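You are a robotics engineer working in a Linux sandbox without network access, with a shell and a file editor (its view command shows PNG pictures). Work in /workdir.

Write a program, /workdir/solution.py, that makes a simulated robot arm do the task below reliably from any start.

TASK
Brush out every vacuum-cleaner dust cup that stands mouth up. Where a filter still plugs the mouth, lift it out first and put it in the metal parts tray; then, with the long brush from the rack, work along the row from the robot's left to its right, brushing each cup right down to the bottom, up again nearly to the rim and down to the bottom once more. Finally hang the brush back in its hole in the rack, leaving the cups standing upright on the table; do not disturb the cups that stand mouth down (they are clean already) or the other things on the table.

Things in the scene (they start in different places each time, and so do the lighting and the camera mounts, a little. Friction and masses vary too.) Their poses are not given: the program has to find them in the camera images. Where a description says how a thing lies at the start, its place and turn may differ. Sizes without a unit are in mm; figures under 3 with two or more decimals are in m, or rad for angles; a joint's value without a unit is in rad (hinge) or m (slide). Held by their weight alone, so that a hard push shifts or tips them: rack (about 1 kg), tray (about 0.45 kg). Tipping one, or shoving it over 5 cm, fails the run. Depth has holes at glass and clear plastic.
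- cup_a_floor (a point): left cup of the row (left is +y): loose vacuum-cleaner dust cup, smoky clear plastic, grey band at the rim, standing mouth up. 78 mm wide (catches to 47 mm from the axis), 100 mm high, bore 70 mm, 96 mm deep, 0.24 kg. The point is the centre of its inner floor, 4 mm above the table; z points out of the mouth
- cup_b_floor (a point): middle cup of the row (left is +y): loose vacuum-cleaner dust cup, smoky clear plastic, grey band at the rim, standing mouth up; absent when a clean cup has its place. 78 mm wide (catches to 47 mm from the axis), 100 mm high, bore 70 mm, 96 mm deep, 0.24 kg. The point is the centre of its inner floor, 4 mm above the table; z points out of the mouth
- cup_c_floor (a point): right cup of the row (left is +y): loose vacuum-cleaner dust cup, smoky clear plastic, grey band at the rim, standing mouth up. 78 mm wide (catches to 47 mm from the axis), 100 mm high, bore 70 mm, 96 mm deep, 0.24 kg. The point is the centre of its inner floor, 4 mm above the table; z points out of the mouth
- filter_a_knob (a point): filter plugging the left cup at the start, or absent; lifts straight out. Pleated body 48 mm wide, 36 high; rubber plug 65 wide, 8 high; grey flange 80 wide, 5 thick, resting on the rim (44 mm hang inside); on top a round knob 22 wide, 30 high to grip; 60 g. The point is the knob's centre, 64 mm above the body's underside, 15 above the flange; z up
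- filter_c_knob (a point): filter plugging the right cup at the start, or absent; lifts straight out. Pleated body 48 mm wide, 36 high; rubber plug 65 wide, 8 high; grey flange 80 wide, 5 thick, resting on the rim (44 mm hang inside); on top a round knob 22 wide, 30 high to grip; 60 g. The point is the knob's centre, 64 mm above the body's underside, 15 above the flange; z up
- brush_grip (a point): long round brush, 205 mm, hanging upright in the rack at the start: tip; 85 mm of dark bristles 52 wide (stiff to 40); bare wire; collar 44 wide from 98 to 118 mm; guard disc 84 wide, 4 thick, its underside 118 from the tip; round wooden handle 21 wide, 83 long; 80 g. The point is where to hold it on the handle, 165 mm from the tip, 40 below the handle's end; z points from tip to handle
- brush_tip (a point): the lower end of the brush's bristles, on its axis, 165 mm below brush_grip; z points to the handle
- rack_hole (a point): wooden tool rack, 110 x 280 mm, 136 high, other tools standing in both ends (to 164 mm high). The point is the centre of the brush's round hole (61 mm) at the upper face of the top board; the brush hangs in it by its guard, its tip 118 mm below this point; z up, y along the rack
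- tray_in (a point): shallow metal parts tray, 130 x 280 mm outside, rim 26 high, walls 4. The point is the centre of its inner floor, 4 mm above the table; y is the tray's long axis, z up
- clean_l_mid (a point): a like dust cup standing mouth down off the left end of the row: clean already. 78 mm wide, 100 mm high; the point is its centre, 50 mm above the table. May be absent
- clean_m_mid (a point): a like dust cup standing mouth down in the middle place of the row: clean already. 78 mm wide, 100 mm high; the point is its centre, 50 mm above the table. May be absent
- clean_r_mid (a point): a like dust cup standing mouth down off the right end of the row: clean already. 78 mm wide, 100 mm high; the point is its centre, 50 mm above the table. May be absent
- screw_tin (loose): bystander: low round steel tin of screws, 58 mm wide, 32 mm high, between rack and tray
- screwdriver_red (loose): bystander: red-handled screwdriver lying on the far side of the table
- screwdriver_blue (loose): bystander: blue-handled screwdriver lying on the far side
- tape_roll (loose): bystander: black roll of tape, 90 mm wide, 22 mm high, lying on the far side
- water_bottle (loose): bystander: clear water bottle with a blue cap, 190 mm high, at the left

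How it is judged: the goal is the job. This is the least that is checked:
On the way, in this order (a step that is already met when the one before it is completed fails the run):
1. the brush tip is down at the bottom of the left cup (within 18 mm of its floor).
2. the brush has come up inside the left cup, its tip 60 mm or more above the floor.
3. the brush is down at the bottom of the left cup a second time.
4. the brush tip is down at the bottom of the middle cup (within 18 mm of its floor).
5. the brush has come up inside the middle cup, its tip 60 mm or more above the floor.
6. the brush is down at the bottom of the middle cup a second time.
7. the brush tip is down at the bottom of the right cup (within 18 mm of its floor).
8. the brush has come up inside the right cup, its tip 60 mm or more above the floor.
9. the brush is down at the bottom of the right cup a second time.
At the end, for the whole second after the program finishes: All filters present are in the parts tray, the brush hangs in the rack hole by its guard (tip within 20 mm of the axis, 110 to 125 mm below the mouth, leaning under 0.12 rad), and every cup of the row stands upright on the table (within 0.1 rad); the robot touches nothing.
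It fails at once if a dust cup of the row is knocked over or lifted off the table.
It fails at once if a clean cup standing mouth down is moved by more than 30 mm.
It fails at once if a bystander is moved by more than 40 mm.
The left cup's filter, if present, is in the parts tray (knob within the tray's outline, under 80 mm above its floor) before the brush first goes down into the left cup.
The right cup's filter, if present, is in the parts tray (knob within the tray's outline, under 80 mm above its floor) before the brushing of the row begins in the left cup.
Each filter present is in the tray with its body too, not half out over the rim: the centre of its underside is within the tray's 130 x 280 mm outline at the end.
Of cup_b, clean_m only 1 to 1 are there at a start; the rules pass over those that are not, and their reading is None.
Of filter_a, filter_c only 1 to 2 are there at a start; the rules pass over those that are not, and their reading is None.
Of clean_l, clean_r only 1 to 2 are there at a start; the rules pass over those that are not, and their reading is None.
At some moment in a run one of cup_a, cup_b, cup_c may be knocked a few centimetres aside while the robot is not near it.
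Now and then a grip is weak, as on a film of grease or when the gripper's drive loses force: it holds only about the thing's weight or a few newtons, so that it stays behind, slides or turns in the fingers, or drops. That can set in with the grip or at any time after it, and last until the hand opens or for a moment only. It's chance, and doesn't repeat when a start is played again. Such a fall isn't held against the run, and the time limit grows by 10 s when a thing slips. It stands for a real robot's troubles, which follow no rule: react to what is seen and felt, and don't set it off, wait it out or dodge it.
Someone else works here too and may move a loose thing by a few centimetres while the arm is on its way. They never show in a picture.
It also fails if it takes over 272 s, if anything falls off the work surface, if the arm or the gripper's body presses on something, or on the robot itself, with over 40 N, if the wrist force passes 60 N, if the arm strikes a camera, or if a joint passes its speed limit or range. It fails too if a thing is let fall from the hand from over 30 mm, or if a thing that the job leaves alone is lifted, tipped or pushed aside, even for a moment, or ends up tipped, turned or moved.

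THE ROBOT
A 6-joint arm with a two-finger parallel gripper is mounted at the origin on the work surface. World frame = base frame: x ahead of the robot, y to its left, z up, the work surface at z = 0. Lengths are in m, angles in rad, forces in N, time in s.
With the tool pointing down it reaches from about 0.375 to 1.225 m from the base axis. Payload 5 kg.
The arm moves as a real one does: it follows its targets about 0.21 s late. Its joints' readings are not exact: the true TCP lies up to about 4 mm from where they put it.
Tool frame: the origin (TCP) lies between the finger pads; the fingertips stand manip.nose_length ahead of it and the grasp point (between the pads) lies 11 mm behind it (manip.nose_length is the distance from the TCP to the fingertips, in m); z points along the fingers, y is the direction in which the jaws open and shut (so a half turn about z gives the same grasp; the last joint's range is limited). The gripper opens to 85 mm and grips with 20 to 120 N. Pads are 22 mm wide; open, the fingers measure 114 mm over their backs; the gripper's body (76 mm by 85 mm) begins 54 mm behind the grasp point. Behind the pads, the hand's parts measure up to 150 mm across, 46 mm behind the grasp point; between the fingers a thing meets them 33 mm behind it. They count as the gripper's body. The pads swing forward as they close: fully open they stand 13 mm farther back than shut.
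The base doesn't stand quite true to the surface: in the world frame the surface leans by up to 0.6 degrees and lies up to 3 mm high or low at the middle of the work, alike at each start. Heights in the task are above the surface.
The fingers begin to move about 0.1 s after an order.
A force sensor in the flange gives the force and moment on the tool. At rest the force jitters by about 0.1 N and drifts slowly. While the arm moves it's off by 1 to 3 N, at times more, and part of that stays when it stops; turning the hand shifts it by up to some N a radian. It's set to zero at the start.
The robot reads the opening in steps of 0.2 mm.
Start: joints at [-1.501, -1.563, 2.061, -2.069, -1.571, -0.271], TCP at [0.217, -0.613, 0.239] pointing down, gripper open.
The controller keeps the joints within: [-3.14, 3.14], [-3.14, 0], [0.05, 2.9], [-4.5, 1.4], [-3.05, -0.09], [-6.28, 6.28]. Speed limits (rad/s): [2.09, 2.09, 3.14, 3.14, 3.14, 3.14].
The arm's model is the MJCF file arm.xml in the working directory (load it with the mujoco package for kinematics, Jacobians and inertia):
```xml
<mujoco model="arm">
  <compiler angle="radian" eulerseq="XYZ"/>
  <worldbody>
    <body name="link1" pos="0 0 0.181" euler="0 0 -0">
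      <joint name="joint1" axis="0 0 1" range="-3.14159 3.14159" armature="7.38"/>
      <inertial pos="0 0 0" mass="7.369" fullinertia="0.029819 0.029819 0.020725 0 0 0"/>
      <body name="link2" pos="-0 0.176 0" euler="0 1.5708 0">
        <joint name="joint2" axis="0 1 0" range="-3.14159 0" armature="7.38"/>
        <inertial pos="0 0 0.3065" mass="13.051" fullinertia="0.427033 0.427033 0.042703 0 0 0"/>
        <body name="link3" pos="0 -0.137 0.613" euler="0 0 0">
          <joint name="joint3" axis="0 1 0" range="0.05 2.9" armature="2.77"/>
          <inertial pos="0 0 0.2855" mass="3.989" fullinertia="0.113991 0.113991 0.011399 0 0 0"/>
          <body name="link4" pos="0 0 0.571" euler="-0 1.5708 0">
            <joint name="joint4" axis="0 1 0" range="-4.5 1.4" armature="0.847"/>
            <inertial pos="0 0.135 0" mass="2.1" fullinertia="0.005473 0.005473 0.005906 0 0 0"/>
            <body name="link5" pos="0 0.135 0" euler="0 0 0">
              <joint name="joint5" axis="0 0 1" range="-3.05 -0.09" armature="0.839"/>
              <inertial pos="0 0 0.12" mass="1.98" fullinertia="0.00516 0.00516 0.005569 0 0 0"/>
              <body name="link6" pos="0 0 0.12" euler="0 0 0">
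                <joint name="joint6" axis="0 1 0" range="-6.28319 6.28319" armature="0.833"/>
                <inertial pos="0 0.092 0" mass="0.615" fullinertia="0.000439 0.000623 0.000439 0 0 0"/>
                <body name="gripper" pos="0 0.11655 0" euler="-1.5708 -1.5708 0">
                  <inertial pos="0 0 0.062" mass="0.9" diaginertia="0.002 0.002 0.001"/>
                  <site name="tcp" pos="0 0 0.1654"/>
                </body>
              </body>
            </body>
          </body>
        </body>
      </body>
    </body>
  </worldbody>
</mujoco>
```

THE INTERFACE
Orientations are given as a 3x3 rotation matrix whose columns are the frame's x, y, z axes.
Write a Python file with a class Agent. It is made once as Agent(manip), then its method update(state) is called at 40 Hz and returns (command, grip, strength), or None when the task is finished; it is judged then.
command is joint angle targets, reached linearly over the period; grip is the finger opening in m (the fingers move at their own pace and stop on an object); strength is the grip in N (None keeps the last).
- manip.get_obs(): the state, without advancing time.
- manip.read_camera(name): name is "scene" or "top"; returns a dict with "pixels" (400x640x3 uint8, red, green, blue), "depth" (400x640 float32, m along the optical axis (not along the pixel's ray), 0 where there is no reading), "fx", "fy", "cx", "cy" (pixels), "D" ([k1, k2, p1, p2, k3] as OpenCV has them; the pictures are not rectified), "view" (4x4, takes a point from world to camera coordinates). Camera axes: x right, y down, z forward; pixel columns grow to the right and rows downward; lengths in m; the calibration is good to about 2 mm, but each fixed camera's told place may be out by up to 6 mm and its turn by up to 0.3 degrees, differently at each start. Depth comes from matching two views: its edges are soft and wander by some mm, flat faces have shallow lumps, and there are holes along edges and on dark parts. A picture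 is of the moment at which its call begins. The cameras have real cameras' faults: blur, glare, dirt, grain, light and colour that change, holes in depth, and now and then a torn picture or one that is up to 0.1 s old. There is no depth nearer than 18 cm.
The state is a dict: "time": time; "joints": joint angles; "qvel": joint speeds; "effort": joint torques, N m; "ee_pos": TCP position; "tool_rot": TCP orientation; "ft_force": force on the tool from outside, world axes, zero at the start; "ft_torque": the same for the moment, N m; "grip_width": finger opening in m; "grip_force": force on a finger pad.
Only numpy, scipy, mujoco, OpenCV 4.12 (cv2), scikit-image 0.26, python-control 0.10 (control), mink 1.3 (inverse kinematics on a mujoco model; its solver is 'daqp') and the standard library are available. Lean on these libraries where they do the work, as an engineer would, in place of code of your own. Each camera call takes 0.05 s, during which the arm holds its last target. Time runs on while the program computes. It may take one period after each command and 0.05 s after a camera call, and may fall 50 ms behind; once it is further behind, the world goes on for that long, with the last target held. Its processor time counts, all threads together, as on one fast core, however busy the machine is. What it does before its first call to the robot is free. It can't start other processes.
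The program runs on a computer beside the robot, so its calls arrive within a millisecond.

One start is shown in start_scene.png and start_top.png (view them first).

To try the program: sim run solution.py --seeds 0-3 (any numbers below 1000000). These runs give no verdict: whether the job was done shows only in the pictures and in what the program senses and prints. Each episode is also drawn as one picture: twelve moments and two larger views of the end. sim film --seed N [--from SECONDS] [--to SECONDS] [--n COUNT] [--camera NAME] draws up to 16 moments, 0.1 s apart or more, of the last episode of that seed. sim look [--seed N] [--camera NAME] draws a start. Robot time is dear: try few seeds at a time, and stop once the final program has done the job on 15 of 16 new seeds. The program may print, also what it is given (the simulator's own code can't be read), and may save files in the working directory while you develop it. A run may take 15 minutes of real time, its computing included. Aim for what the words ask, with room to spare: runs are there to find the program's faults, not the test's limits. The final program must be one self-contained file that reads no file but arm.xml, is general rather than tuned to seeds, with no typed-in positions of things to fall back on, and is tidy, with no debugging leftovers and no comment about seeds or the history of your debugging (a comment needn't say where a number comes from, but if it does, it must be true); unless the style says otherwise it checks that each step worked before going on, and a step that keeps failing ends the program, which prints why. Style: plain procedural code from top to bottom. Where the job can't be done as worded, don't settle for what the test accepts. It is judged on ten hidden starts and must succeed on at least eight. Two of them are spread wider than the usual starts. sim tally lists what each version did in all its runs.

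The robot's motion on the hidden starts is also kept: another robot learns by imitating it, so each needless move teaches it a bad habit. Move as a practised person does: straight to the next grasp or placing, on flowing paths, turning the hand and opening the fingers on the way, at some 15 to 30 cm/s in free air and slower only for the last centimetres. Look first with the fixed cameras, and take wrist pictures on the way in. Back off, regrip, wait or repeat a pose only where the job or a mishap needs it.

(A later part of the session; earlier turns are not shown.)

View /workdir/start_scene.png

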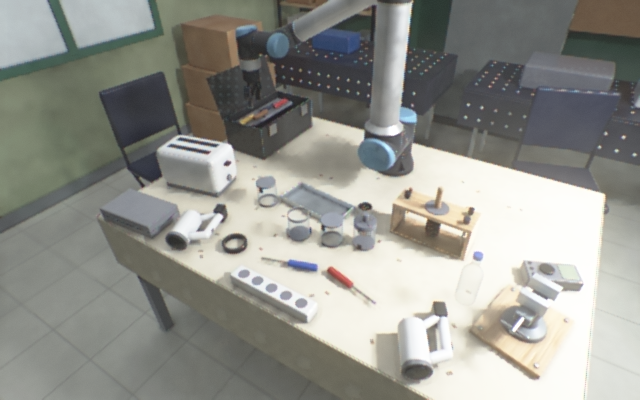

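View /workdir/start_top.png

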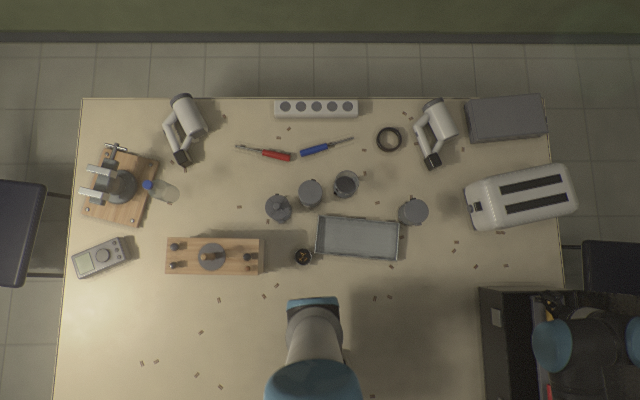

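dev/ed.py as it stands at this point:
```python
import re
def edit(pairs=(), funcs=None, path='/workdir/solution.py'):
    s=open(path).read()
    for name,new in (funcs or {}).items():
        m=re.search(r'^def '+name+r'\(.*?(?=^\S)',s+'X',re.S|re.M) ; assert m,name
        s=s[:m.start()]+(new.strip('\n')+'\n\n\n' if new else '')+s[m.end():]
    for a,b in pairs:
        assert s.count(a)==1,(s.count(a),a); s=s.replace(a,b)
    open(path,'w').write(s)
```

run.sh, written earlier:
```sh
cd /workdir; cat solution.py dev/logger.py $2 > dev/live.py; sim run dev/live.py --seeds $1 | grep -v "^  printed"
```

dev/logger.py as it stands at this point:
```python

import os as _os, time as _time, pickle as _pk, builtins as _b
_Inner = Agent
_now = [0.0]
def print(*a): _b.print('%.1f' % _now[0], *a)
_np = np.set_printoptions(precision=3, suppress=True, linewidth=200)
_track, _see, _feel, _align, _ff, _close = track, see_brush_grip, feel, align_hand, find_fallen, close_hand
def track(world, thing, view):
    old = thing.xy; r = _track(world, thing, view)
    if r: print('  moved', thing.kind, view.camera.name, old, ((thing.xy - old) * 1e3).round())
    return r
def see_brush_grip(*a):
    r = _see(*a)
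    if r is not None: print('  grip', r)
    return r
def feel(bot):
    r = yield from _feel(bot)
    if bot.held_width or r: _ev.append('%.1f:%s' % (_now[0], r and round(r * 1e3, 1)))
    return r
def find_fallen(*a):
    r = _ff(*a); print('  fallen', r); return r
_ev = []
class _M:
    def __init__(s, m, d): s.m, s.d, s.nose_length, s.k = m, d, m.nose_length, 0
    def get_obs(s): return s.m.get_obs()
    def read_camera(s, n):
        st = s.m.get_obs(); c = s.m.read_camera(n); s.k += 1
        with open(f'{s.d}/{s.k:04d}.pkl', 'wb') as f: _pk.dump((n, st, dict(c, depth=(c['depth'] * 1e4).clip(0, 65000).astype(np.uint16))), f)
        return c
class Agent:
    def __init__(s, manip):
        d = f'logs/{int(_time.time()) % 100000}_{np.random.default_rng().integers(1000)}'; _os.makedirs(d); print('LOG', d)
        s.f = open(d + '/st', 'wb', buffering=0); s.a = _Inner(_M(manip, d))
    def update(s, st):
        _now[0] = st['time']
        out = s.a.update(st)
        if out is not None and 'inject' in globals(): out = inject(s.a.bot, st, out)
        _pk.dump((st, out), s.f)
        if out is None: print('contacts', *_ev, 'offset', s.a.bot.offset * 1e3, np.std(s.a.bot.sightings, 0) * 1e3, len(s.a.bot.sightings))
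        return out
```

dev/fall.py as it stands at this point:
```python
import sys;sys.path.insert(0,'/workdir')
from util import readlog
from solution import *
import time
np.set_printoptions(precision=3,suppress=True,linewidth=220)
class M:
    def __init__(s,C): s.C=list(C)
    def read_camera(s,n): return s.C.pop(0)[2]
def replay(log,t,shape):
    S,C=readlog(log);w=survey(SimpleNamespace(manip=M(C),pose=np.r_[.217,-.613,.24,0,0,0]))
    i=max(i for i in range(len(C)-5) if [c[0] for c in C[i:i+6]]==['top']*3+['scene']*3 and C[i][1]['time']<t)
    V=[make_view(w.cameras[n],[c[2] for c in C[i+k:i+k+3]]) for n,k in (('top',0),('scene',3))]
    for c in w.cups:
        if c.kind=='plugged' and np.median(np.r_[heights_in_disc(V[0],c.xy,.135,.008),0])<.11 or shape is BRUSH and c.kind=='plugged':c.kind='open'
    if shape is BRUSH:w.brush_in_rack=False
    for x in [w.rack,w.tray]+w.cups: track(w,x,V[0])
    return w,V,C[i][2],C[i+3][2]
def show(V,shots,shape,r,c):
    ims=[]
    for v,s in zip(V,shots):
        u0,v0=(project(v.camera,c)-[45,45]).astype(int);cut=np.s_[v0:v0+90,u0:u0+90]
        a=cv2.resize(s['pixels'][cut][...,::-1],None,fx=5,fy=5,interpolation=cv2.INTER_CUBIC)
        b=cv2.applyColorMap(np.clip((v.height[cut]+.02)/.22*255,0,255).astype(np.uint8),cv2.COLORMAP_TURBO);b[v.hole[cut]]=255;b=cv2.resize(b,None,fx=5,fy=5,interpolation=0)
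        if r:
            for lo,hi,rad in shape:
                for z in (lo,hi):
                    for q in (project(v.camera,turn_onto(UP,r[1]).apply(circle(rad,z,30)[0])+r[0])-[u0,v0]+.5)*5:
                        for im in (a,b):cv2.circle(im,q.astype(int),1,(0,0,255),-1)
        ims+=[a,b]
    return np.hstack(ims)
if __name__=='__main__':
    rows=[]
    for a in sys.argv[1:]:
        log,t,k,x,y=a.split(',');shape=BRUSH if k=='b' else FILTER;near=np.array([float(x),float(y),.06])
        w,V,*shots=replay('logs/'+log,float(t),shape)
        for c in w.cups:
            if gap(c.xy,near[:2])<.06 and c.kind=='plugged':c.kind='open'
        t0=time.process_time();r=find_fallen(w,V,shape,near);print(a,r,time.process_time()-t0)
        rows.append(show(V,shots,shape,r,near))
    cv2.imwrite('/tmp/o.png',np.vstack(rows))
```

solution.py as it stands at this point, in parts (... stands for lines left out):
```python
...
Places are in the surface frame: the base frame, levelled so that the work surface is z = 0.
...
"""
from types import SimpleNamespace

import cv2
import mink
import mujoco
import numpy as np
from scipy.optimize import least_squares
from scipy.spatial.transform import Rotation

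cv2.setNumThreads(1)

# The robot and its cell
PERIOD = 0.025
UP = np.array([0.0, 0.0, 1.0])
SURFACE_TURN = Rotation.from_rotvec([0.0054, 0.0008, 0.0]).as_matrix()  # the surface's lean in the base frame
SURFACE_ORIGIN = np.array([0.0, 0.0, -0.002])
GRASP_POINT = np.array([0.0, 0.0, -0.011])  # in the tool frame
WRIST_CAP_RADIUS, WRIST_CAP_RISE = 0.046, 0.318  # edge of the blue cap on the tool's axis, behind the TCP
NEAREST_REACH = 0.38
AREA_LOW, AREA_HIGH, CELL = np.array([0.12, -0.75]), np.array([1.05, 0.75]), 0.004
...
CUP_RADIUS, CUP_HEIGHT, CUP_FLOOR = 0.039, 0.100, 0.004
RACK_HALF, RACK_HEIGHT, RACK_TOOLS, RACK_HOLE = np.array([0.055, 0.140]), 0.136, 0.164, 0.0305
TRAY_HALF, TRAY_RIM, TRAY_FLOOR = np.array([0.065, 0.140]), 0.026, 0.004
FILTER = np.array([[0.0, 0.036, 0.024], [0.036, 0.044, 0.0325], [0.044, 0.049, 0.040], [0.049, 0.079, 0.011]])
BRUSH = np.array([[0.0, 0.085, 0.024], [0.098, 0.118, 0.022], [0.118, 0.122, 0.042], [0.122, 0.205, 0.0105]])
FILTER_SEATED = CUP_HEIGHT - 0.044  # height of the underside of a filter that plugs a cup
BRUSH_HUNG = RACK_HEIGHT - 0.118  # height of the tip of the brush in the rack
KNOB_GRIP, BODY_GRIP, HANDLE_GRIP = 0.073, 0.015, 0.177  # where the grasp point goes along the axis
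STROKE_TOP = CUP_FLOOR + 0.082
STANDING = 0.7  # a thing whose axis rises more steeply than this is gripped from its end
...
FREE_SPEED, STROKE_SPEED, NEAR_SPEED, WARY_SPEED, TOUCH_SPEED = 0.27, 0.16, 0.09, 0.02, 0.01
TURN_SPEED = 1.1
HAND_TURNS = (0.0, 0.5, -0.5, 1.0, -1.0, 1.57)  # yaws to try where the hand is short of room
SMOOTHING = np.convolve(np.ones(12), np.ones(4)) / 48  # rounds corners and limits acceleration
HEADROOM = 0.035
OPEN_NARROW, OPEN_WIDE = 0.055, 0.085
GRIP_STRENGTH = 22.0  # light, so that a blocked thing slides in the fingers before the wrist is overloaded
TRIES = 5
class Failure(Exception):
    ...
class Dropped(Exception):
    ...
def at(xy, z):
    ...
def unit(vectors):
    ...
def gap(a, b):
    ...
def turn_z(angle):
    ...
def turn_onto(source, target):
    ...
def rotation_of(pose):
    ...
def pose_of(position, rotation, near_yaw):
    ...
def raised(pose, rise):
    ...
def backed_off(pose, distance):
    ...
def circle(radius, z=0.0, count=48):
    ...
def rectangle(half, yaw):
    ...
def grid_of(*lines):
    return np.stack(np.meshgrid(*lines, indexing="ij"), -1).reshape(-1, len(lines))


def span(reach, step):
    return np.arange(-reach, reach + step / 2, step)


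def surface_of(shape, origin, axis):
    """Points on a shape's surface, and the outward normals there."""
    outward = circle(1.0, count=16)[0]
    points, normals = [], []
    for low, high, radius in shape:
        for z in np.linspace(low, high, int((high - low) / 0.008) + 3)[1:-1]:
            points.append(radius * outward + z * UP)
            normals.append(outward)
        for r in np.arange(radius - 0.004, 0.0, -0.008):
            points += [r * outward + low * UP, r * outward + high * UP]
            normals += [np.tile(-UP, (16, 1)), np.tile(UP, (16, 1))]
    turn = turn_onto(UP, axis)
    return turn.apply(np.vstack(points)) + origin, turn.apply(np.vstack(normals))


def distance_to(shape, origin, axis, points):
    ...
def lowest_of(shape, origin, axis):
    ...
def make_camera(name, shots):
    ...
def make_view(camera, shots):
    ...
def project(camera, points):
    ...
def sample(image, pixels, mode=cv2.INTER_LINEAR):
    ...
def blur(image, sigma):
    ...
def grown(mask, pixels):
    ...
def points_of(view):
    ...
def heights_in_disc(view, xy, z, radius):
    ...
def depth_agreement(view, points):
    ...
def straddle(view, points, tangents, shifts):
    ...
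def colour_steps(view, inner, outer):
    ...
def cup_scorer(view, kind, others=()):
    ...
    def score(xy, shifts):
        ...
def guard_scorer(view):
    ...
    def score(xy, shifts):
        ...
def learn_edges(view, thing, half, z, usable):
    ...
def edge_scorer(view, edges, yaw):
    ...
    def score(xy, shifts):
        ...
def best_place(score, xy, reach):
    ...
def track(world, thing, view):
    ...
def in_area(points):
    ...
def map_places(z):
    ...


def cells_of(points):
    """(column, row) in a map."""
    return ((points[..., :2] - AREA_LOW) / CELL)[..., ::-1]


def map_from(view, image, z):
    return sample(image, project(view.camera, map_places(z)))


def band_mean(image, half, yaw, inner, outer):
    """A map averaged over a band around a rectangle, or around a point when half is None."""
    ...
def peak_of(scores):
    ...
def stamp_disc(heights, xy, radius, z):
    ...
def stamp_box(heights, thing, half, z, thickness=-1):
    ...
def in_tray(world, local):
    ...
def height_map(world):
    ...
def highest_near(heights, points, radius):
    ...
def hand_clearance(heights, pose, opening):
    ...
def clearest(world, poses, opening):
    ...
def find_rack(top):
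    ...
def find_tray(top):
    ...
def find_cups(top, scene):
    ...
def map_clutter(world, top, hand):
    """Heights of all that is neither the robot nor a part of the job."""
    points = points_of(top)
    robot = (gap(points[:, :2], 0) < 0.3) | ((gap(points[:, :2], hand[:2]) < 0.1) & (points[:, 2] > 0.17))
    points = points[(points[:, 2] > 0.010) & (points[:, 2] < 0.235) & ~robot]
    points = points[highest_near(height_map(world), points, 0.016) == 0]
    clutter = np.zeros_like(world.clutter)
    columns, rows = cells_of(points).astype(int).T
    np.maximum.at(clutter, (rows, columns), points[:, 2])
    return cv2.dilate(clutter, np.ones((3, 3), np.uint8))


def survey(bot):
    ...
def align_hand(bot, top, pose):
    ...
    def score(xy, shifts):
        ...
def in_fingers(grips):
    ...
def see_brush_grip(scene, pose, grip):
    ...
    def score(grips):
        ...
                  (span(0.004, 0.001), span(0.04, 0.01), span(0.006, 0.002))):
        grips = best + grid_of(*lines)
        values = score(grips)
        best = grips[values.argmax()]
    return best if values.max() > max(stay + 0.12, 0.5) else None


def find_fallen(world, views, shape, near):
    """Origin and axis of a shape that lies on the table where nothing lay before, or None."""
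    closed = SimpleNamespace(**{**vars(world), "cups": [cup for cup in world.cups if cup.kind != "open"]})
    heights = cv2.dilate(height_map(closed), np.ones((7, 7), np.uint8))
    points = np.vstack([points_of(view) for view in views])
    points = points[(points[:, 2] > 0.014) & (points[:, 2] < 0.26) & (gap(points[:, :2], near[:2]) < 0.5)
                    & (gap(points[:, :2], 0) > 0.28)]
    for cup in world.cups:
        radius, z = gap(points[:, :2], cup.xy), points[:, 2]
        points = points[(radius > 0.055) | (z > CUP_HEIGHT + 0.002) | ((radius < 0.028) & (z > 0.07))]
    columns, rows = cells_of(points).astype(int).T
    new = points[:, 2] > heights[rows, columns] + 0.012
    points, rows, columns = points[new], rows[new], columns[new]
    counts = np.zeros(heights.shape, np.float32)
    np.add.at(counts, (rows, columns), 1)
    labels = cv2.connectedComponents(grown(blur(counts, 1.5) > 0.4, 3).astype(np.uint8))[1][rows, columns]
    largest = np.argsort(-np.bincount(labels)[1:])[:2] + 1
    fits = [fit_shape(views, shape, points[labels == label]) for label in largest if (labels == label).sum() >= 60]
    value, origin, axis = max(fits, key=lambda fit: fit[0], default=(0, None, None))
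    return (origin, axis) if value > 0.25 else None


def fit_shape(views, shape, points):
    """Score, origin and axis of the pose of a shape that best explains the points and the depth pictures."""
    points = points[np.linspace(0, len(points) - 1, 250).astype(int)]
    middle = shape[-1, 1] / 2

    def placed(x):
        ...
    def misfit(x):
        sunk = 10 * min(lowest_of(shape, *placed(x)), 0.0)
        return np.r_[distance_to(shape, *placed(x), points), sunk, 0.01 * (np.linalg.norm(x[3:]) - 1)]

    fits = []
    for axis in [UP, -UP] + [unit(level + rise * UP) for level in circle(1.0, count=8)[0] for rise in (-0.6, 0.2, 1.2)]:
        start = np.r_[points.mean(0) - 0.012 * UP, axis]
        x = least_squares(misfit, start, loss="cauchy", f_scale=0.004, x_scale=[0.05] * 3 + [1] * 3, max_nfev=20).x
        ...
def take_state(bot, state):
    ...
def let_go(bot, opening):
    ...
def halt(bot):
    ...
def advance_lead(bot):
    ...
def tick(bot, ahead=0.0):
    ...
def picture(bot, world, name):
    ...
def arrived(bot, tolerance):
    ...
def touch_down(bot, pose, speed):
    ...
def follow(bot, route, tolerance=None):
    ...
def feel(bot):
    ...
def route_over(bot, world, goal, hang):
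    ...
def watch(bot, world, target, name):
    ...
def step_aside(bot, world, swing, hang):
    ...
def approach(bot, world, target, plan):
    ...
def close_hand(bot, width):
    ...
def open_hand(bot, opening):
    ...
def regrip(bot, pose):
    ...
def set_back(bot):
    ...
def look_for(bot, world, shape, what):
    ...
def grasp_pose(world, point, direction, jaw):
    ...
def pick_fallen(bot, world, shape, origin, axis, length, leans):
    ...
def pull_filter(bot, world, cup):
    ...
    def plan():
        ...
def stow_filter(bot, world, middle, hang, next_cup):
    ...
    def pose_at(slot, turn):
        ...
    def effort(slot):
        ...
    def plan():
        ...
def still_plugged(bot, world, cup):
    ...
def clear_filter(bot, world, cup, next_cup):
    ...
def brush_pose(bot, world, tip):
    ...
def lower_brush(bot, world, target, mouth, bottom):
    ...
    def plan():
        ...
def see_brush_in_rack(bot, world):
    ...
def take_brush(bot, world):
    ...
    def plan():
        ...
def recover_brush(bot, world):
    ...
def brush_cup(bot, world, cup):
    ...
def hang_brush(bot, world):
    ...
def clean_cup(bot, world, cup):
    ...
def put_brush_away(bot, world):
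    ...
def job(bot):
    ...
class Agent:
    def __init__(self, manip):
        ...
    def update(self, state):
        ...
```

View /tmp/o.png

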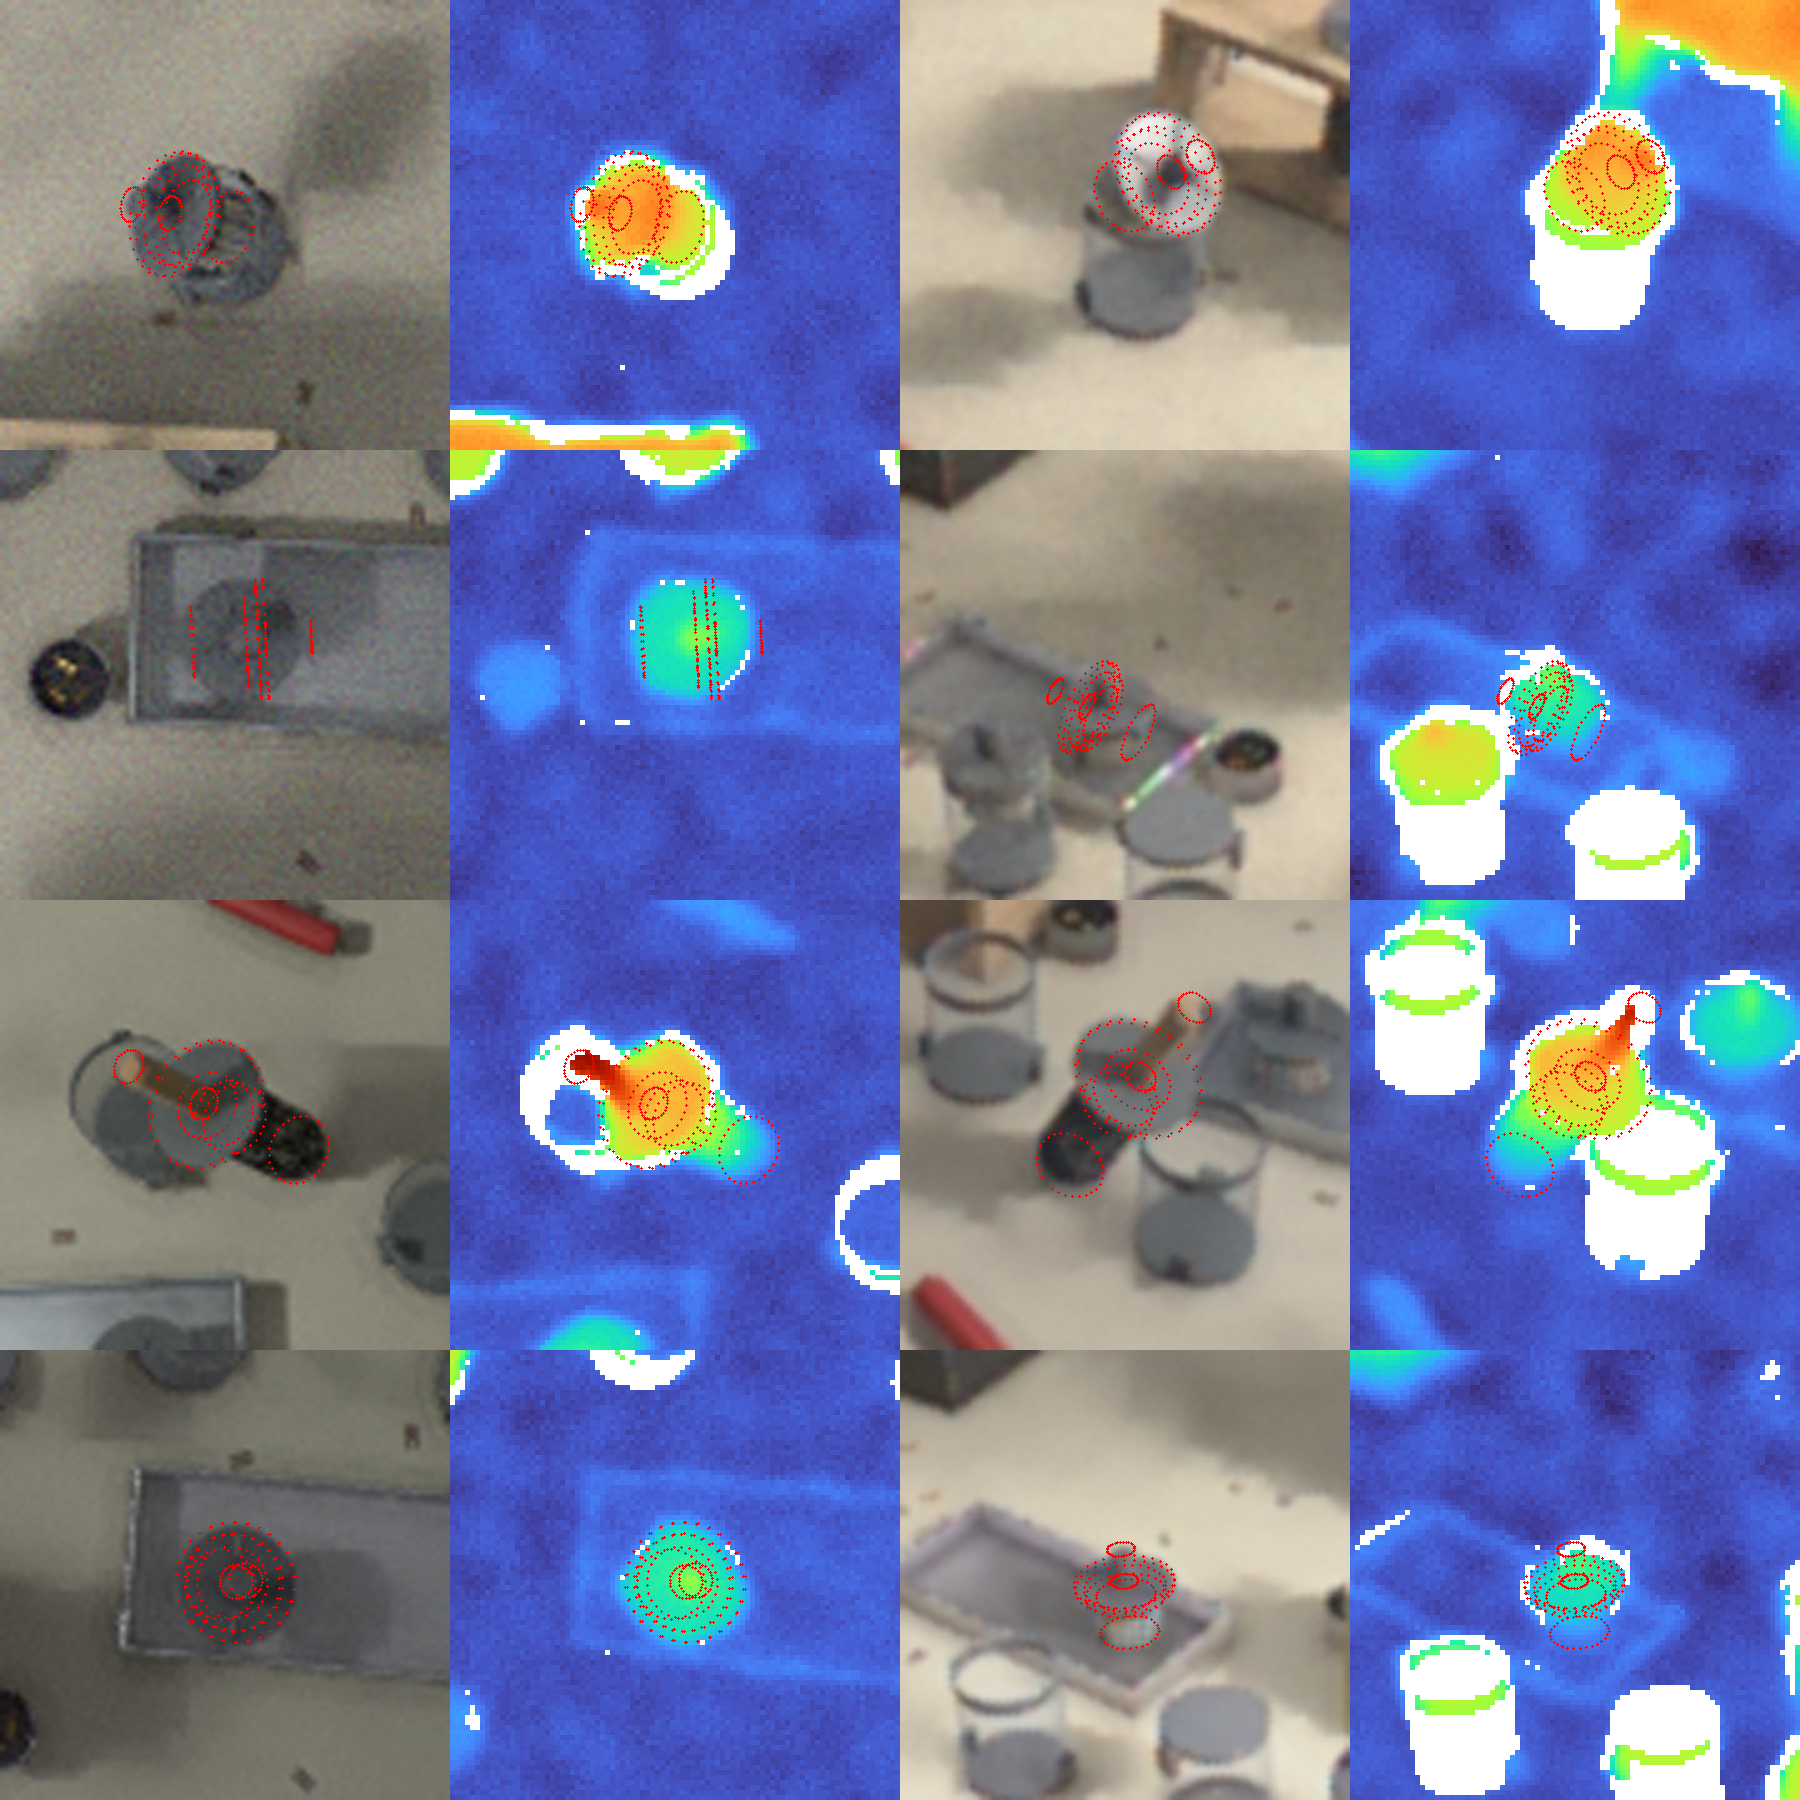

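```bash
cd /workdir/dev; python - <<'E'
from ed import edit
edit(funcs={'surface_of':'''
def ray_depths(shape, origin, axis, eye, rays):
    """Where rays from the eye first meet a shape, in units of their own length; inf where they miss it."""
    start, rate = (eye - origin) @ axis, rays @ axis + 1e-9
    offset, drift = eye - origin - start * axis, rays - rate[..., None] * axis
    square = np.sum(drift ** 2, axis=-1) + 1e-12
    closest = -(drift @ offset) / square
    depths = np.full(rate.shape, np.inf)
    for low, high, radius in shape:
        chord = closest ** 2 - (offset @ offset - radius ** 2) / square
        half, ends = np.sqrt(np.maximum(chord, 0)), ((low - start) / rate, (high - start) / rate)
        enter, leave = np.maximum(closest - half, np.minimum(*ends)), np.minimum(closest + half, np.maximum(*ends))
        depths = np.where(enter < leave, np.minimum(depths, enter), depths)
    return depths
''','fit_shape':'''
def fit_shape(views, shape, clouds):
    """Score, origin and axis of the pose of a shape that best explains one cloud of points per view."""
    points = np.vstack(clouds)
    points = points[np.linspace(0, len(points) - 1, 200).astype(int)]
    middle, patches = shape[-1, 1] / 2, []
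    for view, cloud in zip(views, clouds):
        mask = np.zeros(view.hole.shape, bool)
        columns, rows = project(view.camera, cloud).round().astype(int).clip(0, np.array(mask.shape[::-1]) - 1).T
        mask[rows, columns] = True
        left, top, width, height = cv2.boundingRect(grown(mask, 12).astype(np.uint8))
        if width:
            window = np.s_[top:top + height, left:left + width]
            patches.append((view.camera.position, view.camera.rays[window], view.depth[window], mask[window]))

    def placed(x):
        return x[:3] - middle * unit(x[3:]), unit(x[3:])

    def point_misfit(x):
        sunk = 10 * min(lowest_of(shape, *placed(x)), 0.0)
        return np.r_[distance_to(shape, *placed(x), points), sunk, 0.01 * (np.linalg.norm(x[3:]) - 1)]

    def picture_misfit(x):
        """Against the depth pictures, the shape being drawn with the same soft edges."""
        total = 0.0
        for eye, rays, depth, mask in patches:
            drawn = ray_depths(shape, *placed(x), eye, rays)
            error = depth - blur(np.minimum(drawn, -eye[2] / rays[..., 2]), 1.6)
            cost = 1 - np.exp(-(error / 0.012) ** 2)
            others = np.isfinite(drawn) & ~mask & (depth > 0)
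            total += cost[mask].sum() + np.where(error < 0, 0.3 * cost, cost)[others].sum()
        return total / sum(map(len, clouds)) - 10 * min(lowest_of(shape, *placed(x)), 0.0)

    axes = [UP, -UP] + [unit(level + rise * UP) for level in circle(1.0, count=8)[0] for rise in (-0.6, 0.2, 1.2)]
    starts = [least_squares(point_misfit, np.r_[points.mean(0) - 0.012 * UP, axis], loss="cauchy", f_scale=0.004,
                            x_scale=[0.05] * 3 + [1] * 3, max_nfev=15).x for axis in axes]
    distinct = []
    for x in sorted(starts, key=picture_misfit):
        if all(unit(x[3:]) @ unit(other[3:]) < 0.9 for other in distinct):
            distinct.append(x)
    steps = np.vstack([np.zeros(6), np.diag([0.006] * 3 + [0.12] * 3)])
    best = min((minimize(picture_misfit, x, method="Nelder-Mead", options={"initial_simplex": x + steps, "maxfev": 150})
                for x in distinct[:3]), key=lambda result: result.fun)
    return 1 - best.fun, *placed(best.x)
''','find_fallen':'''
def find_fallen(world, views, shape, near):
    """Origin and axis of a shape that lies on the table where nothing lay before, or None."""
    without_open_cups = SimpleNamespace(**{**vars(world), "cups": [cup for cup in world.cups if cup.kind != "open"]})
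    heights = cv2.dilate(height_map(without_open_cups), np.ones((7, 7), np.uint8))
    clouds = []
    for view in views:
        points = points_of(view)
        points = points[(points[:, 2] > 0.014) & (points[:, 2] < 0.26)]
        points = points[(gap(points[:, :2], near[:2]) < 0.5) & (gap(points[:, :2], 0) > 0.28)]
        for cup in world.cups:
            radius, z = gap(points[:, :2], cup.xy), points[:, 2]
            points = points[(radius > 0.055) | (z > CUP_HEIGHT + 0.002) | ((radius < 0.028) & (z > 0.07))]
        clouds.append(points[points[:, 2] > heights[indices_of(points)] + 0.012])
    counts = np.zeros(heights.shape, np.float32)
    np.add.at(counts, indices_of(np.vstack(clouds)), 1)
    labels = cv2.connectedComponents(grown(blur(counts, 1.5) > 0.4, 3).astype(np.uint8))[1]
    sizes = np.bincount(labels.ravel(), counts.ravel())
    fits = [fit_shape(views, shape, [cloud[labels[indices_of(cloud)] == label] for cloud in clouds])
            for label in np.argsort(-sizes[1:])[:2] + 1 if sizes[label] >= 150]
    value, origin, axis = max(fits, key=lambda fit: fit[0], default=(0, None, None))
    return (origin, axis) if value > 0.3 else None
'''},pairs=[('import least_squares','import least_squares, minimize'),
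('''def map_from(''','''def indices_of(points):
    return tuple(cells_of(points).astype(int).T[::-1])


def map_from('''),
('''    columns, rows = cells_of(points).astype(int).T
    np.maximum.at(clutter, (rows, columns), points[:, 2])''','''    np.maximum.at(clutter, indices_of(points), points[:, 2])'''),
])
E
sed -i "s/^if __name__/import solution\n_f=solution.fit_shape\ndef f(*a):\n    r=_f(*a);print('   ',[len(c) for c in a[2]],r);return r\nsolution.fit_shape=f\nif __name__/" fall.py
python fall.py 15051_457,10.5,f,.6,.22 15051_457,37,f,.46,-.19 15051_603,32,b,.61,.15 15051_4,11,f,.47,-.19
cat >> logger.py <<'E'
_fs = fit_shape
def fit_shape(*a):
    r = _fs(*a); print('    fit', [len(c) for c in a[2]], round(r[0], 2)); return r
E
sed -i "s/_rng.uniform(.7, 1.6), 'b': _rng.choice(\[.*\])/_rng.uniform(.8, 1.15), 'b': _rng.choice([1.4, 1.6, 1.8, 6.9, 7.1])/" inj.py; bash run.sh 8-11 dev/inj.py
```

View /tmp/o.png

```text
    [365, 368] (np.float64(0.730132132768631), array([0.596, 0.214, 0.086]), array([0.091, 0.6  , 0.794]))
15051_457,10.5,f,.6,.22 (array([0.596, 0.214, 0.086]), array([0.091, 0.6  , 0.794])) 0.5315546260000001
    [528, 275] (np.float64(0.7992779463529587), array([ 0.487, -0.198,  0.006]), array([0.003, 0.044, 0.999]))
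15051_457,37,f,.46,-.19 (array([ 0.487, -0.198,  0.006]), array([0.003, 0.044, 0.999])) 0.5244445799999999
    [619, 607] (np.float64(0.7078677302135226), array([0.609, 0.107, 0.01 ]), array([0.065, 0.427, 0.902]))
    [526, 334] (np.float64(-0.06863994799608442), array([ 0.449,  0.199, -0.071]), array([-0.022, -0.005,  1.   ]))
15051_603,32,b,.61,.15 (array([0.609, 0.107, 0.01 ]), array([0.065, 0.427, 0.902])) 1.1051505090000004
    [504, 249] (np.float64(0.8363645076751709), array([ 0.465, -0.193,  0.006]), array([ 0.027, -0.054,  0.998]))
15051_4,11,f,.47,-.19 (array([ 0.465, -0.193,  0.006]), array([ 0.027, -0.054,  0.998])) 0.5147615480000001
seed 8: ran (69.38 s, 1.32 s of it while the program computed)
  peaks (forces smoothed over 0.04 s; joint_speed as a share of its limit): {'wrist_N': 26.47, 'joint_speed': 0.45}; upsets: ['cup_b was moved 16 mm at 4.1 s', 'cup_c knocked at 15.6 s']
    0.0 LOG logs/15497_821
    5.6   moved open top [ 0.695 -0.044] [10. 13.]
    5.6 INJECT f [ 0.649 -0.183  0.166]
    6.0 the filter slipped from the fingers
    11.9   moved open top [ 0.65  -0.183] [-3. -1.]
    15.9   moved open scene [ 0.647 -0.184] [ 5. 52.]
    16.1   moved open scene [ 0.651 -0.133] [ 2. 22.]
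    17.7   moved open top [0.529 0.122] [4. 2.]
    17.7   moved open top [ 0.653 -0.111] [-1. -3.]
    22.5 INJECT b [0.417 0.216 0.362]
    22.9 the brush slipped from the fingers
    25.5     fit [675, 600] 0.64
    25.5   fallen (array([0.569, 0.229, 0.02 ]), array([0.769, 0.616, 0.172]))
    49.8 the grip was slipping and is renewed
    68.0 done: 2 filter(s) in the tray, 3 cups brushed, the brush hangs in the rack
    68.0 contacts 5.8:188.1 11.1:65.8 16.9:66.0 38.8:190.7 49.8:167.8 52.3:169.6 55.6:169.7 57.6:169.8 60.4:169.8 62.5:169.8 66.8:183.7 offset [-4.  -1.5  0. ] [0.4 1.4 0. ] 5
seed 9: ran (11.22 s, 1.27 s of it while the program computed)
  peaks (forces smoothed over 0.04 s; joint_speed as a share of its limit): {'wrist_N': 1.61, 'joint_speed': 0.25}
    0.0 LOG logs/15497_308
    5.7 INJECT f [ 0.651 -0.226  0.191]
    6.0   moved open scene [ 0.657 -0.239] [5. 5.]
    6.1 the filter slipped from the fingers
    9.0   moved open top [ 0.661 -0.234] [-3. -4.]
    9.0     fit [363, 201] 0.75
    9.0   fallen (array([ 0.557, -0.015,  0.026]), array([ 0.392, -0.874,  0.287]))
    9.9 stopped: a fallen thing lies where the hand cannot get at it
    9.9 contacts offset [0. 0. 0.] [0. 0. 0.] 1
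seed 10: ran (63.02 s, 2.37 s of it while the program computed)
  peaks (forces smoothed over 0.04 s; joint_speed as a share of its limit): {'wrist_N': 17.36, 'joint_speed': 0.38}; upsets: ['cup_b knocked at 16.2 s']
    0.0 LOG logs/15497_996
    6.8 INJECT f [0.7   0.133 0.186]
    7.2 the filter slipped from the fingers
    9.9     fit [364, 369] 0.78
    9.9   fallen (array([0.698, 0.119, 0.086]), array([0.215, 0.571, 0.793]))
    17.0   moved open top [ 0.655 -0.024] [43. -8.]
    23.1   moved open top [0.702 0.136] [ 4. -0.]
    23.1     fit [454, 286] 0.81
    23.1   fallen (array([ 0.511, -0.137,  0.03 ]), array([0.103, 0.948, 0.301]))
    30.0 INJECT b [0.675 0.145 0.331]
    30.5 the brush slipped from the fingers
    33.4   moved open top [0.706 0.136] [3. 2.]
    33.4     fit [516, 465] 0.78
    33.4   fallen (array([0.694, 0.135, 0.01 ]), array([ 0.316, -0.01 ,  0.949]))
    43.4 the grip was slipping and is renewed
    52.6   grip [0.188 0.07  0.006]
    61.7 done: 1 filter(s) in the tray, 3 cups brushed, the brush hangs in the rack
    61.7 contacts 19.4:67.3 43.4:175.3 46.4:170.2 49.4:170.2 51.4:170.2 54.4:170.3 56.4:170.3 60.5:184.1 offset [-1.5 -0.5  0. ] [0.5   1.915 0.   ] 6
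seed 11: ran (13.38 s, 1.23 s of it while the program computed)
  peaks (forces smoothed over 0.04 s; joint_speed as a share of its limit): {'wrist_N': 4.67, 'joint_speed': 0.27}
    0.0 LOG logs/15497_901
    5.7 the grip was slipping and is renewed
    8.0 INJECT f [ 0.654 -0.075  0.221]
    8.4 the filter slipped from the fingers
    11.2     fit [246, 220] 0.83
    11.2   fallen (array([ 0.574, -0.043,  0.025]), array([ 0.887, -0.346,  0.306]))
    12.1 stopped: a fallen thing lies where the hand cannot get at it
    12.1 contacts 5.7:141.5 offset [0. 0. 0.] [0.5 0.  0. ] 2
seed 8 drawn, picture: /workdir/pics/film_39_8.png
seed 9 drawn, picture: /workdir/pics/film_39_9.png
seed 10 drawn, picture: /workdir/pics/film_39_10.png
seed 11 drawn, picture: /workdir/pics/film_39_11.png
4 run
```

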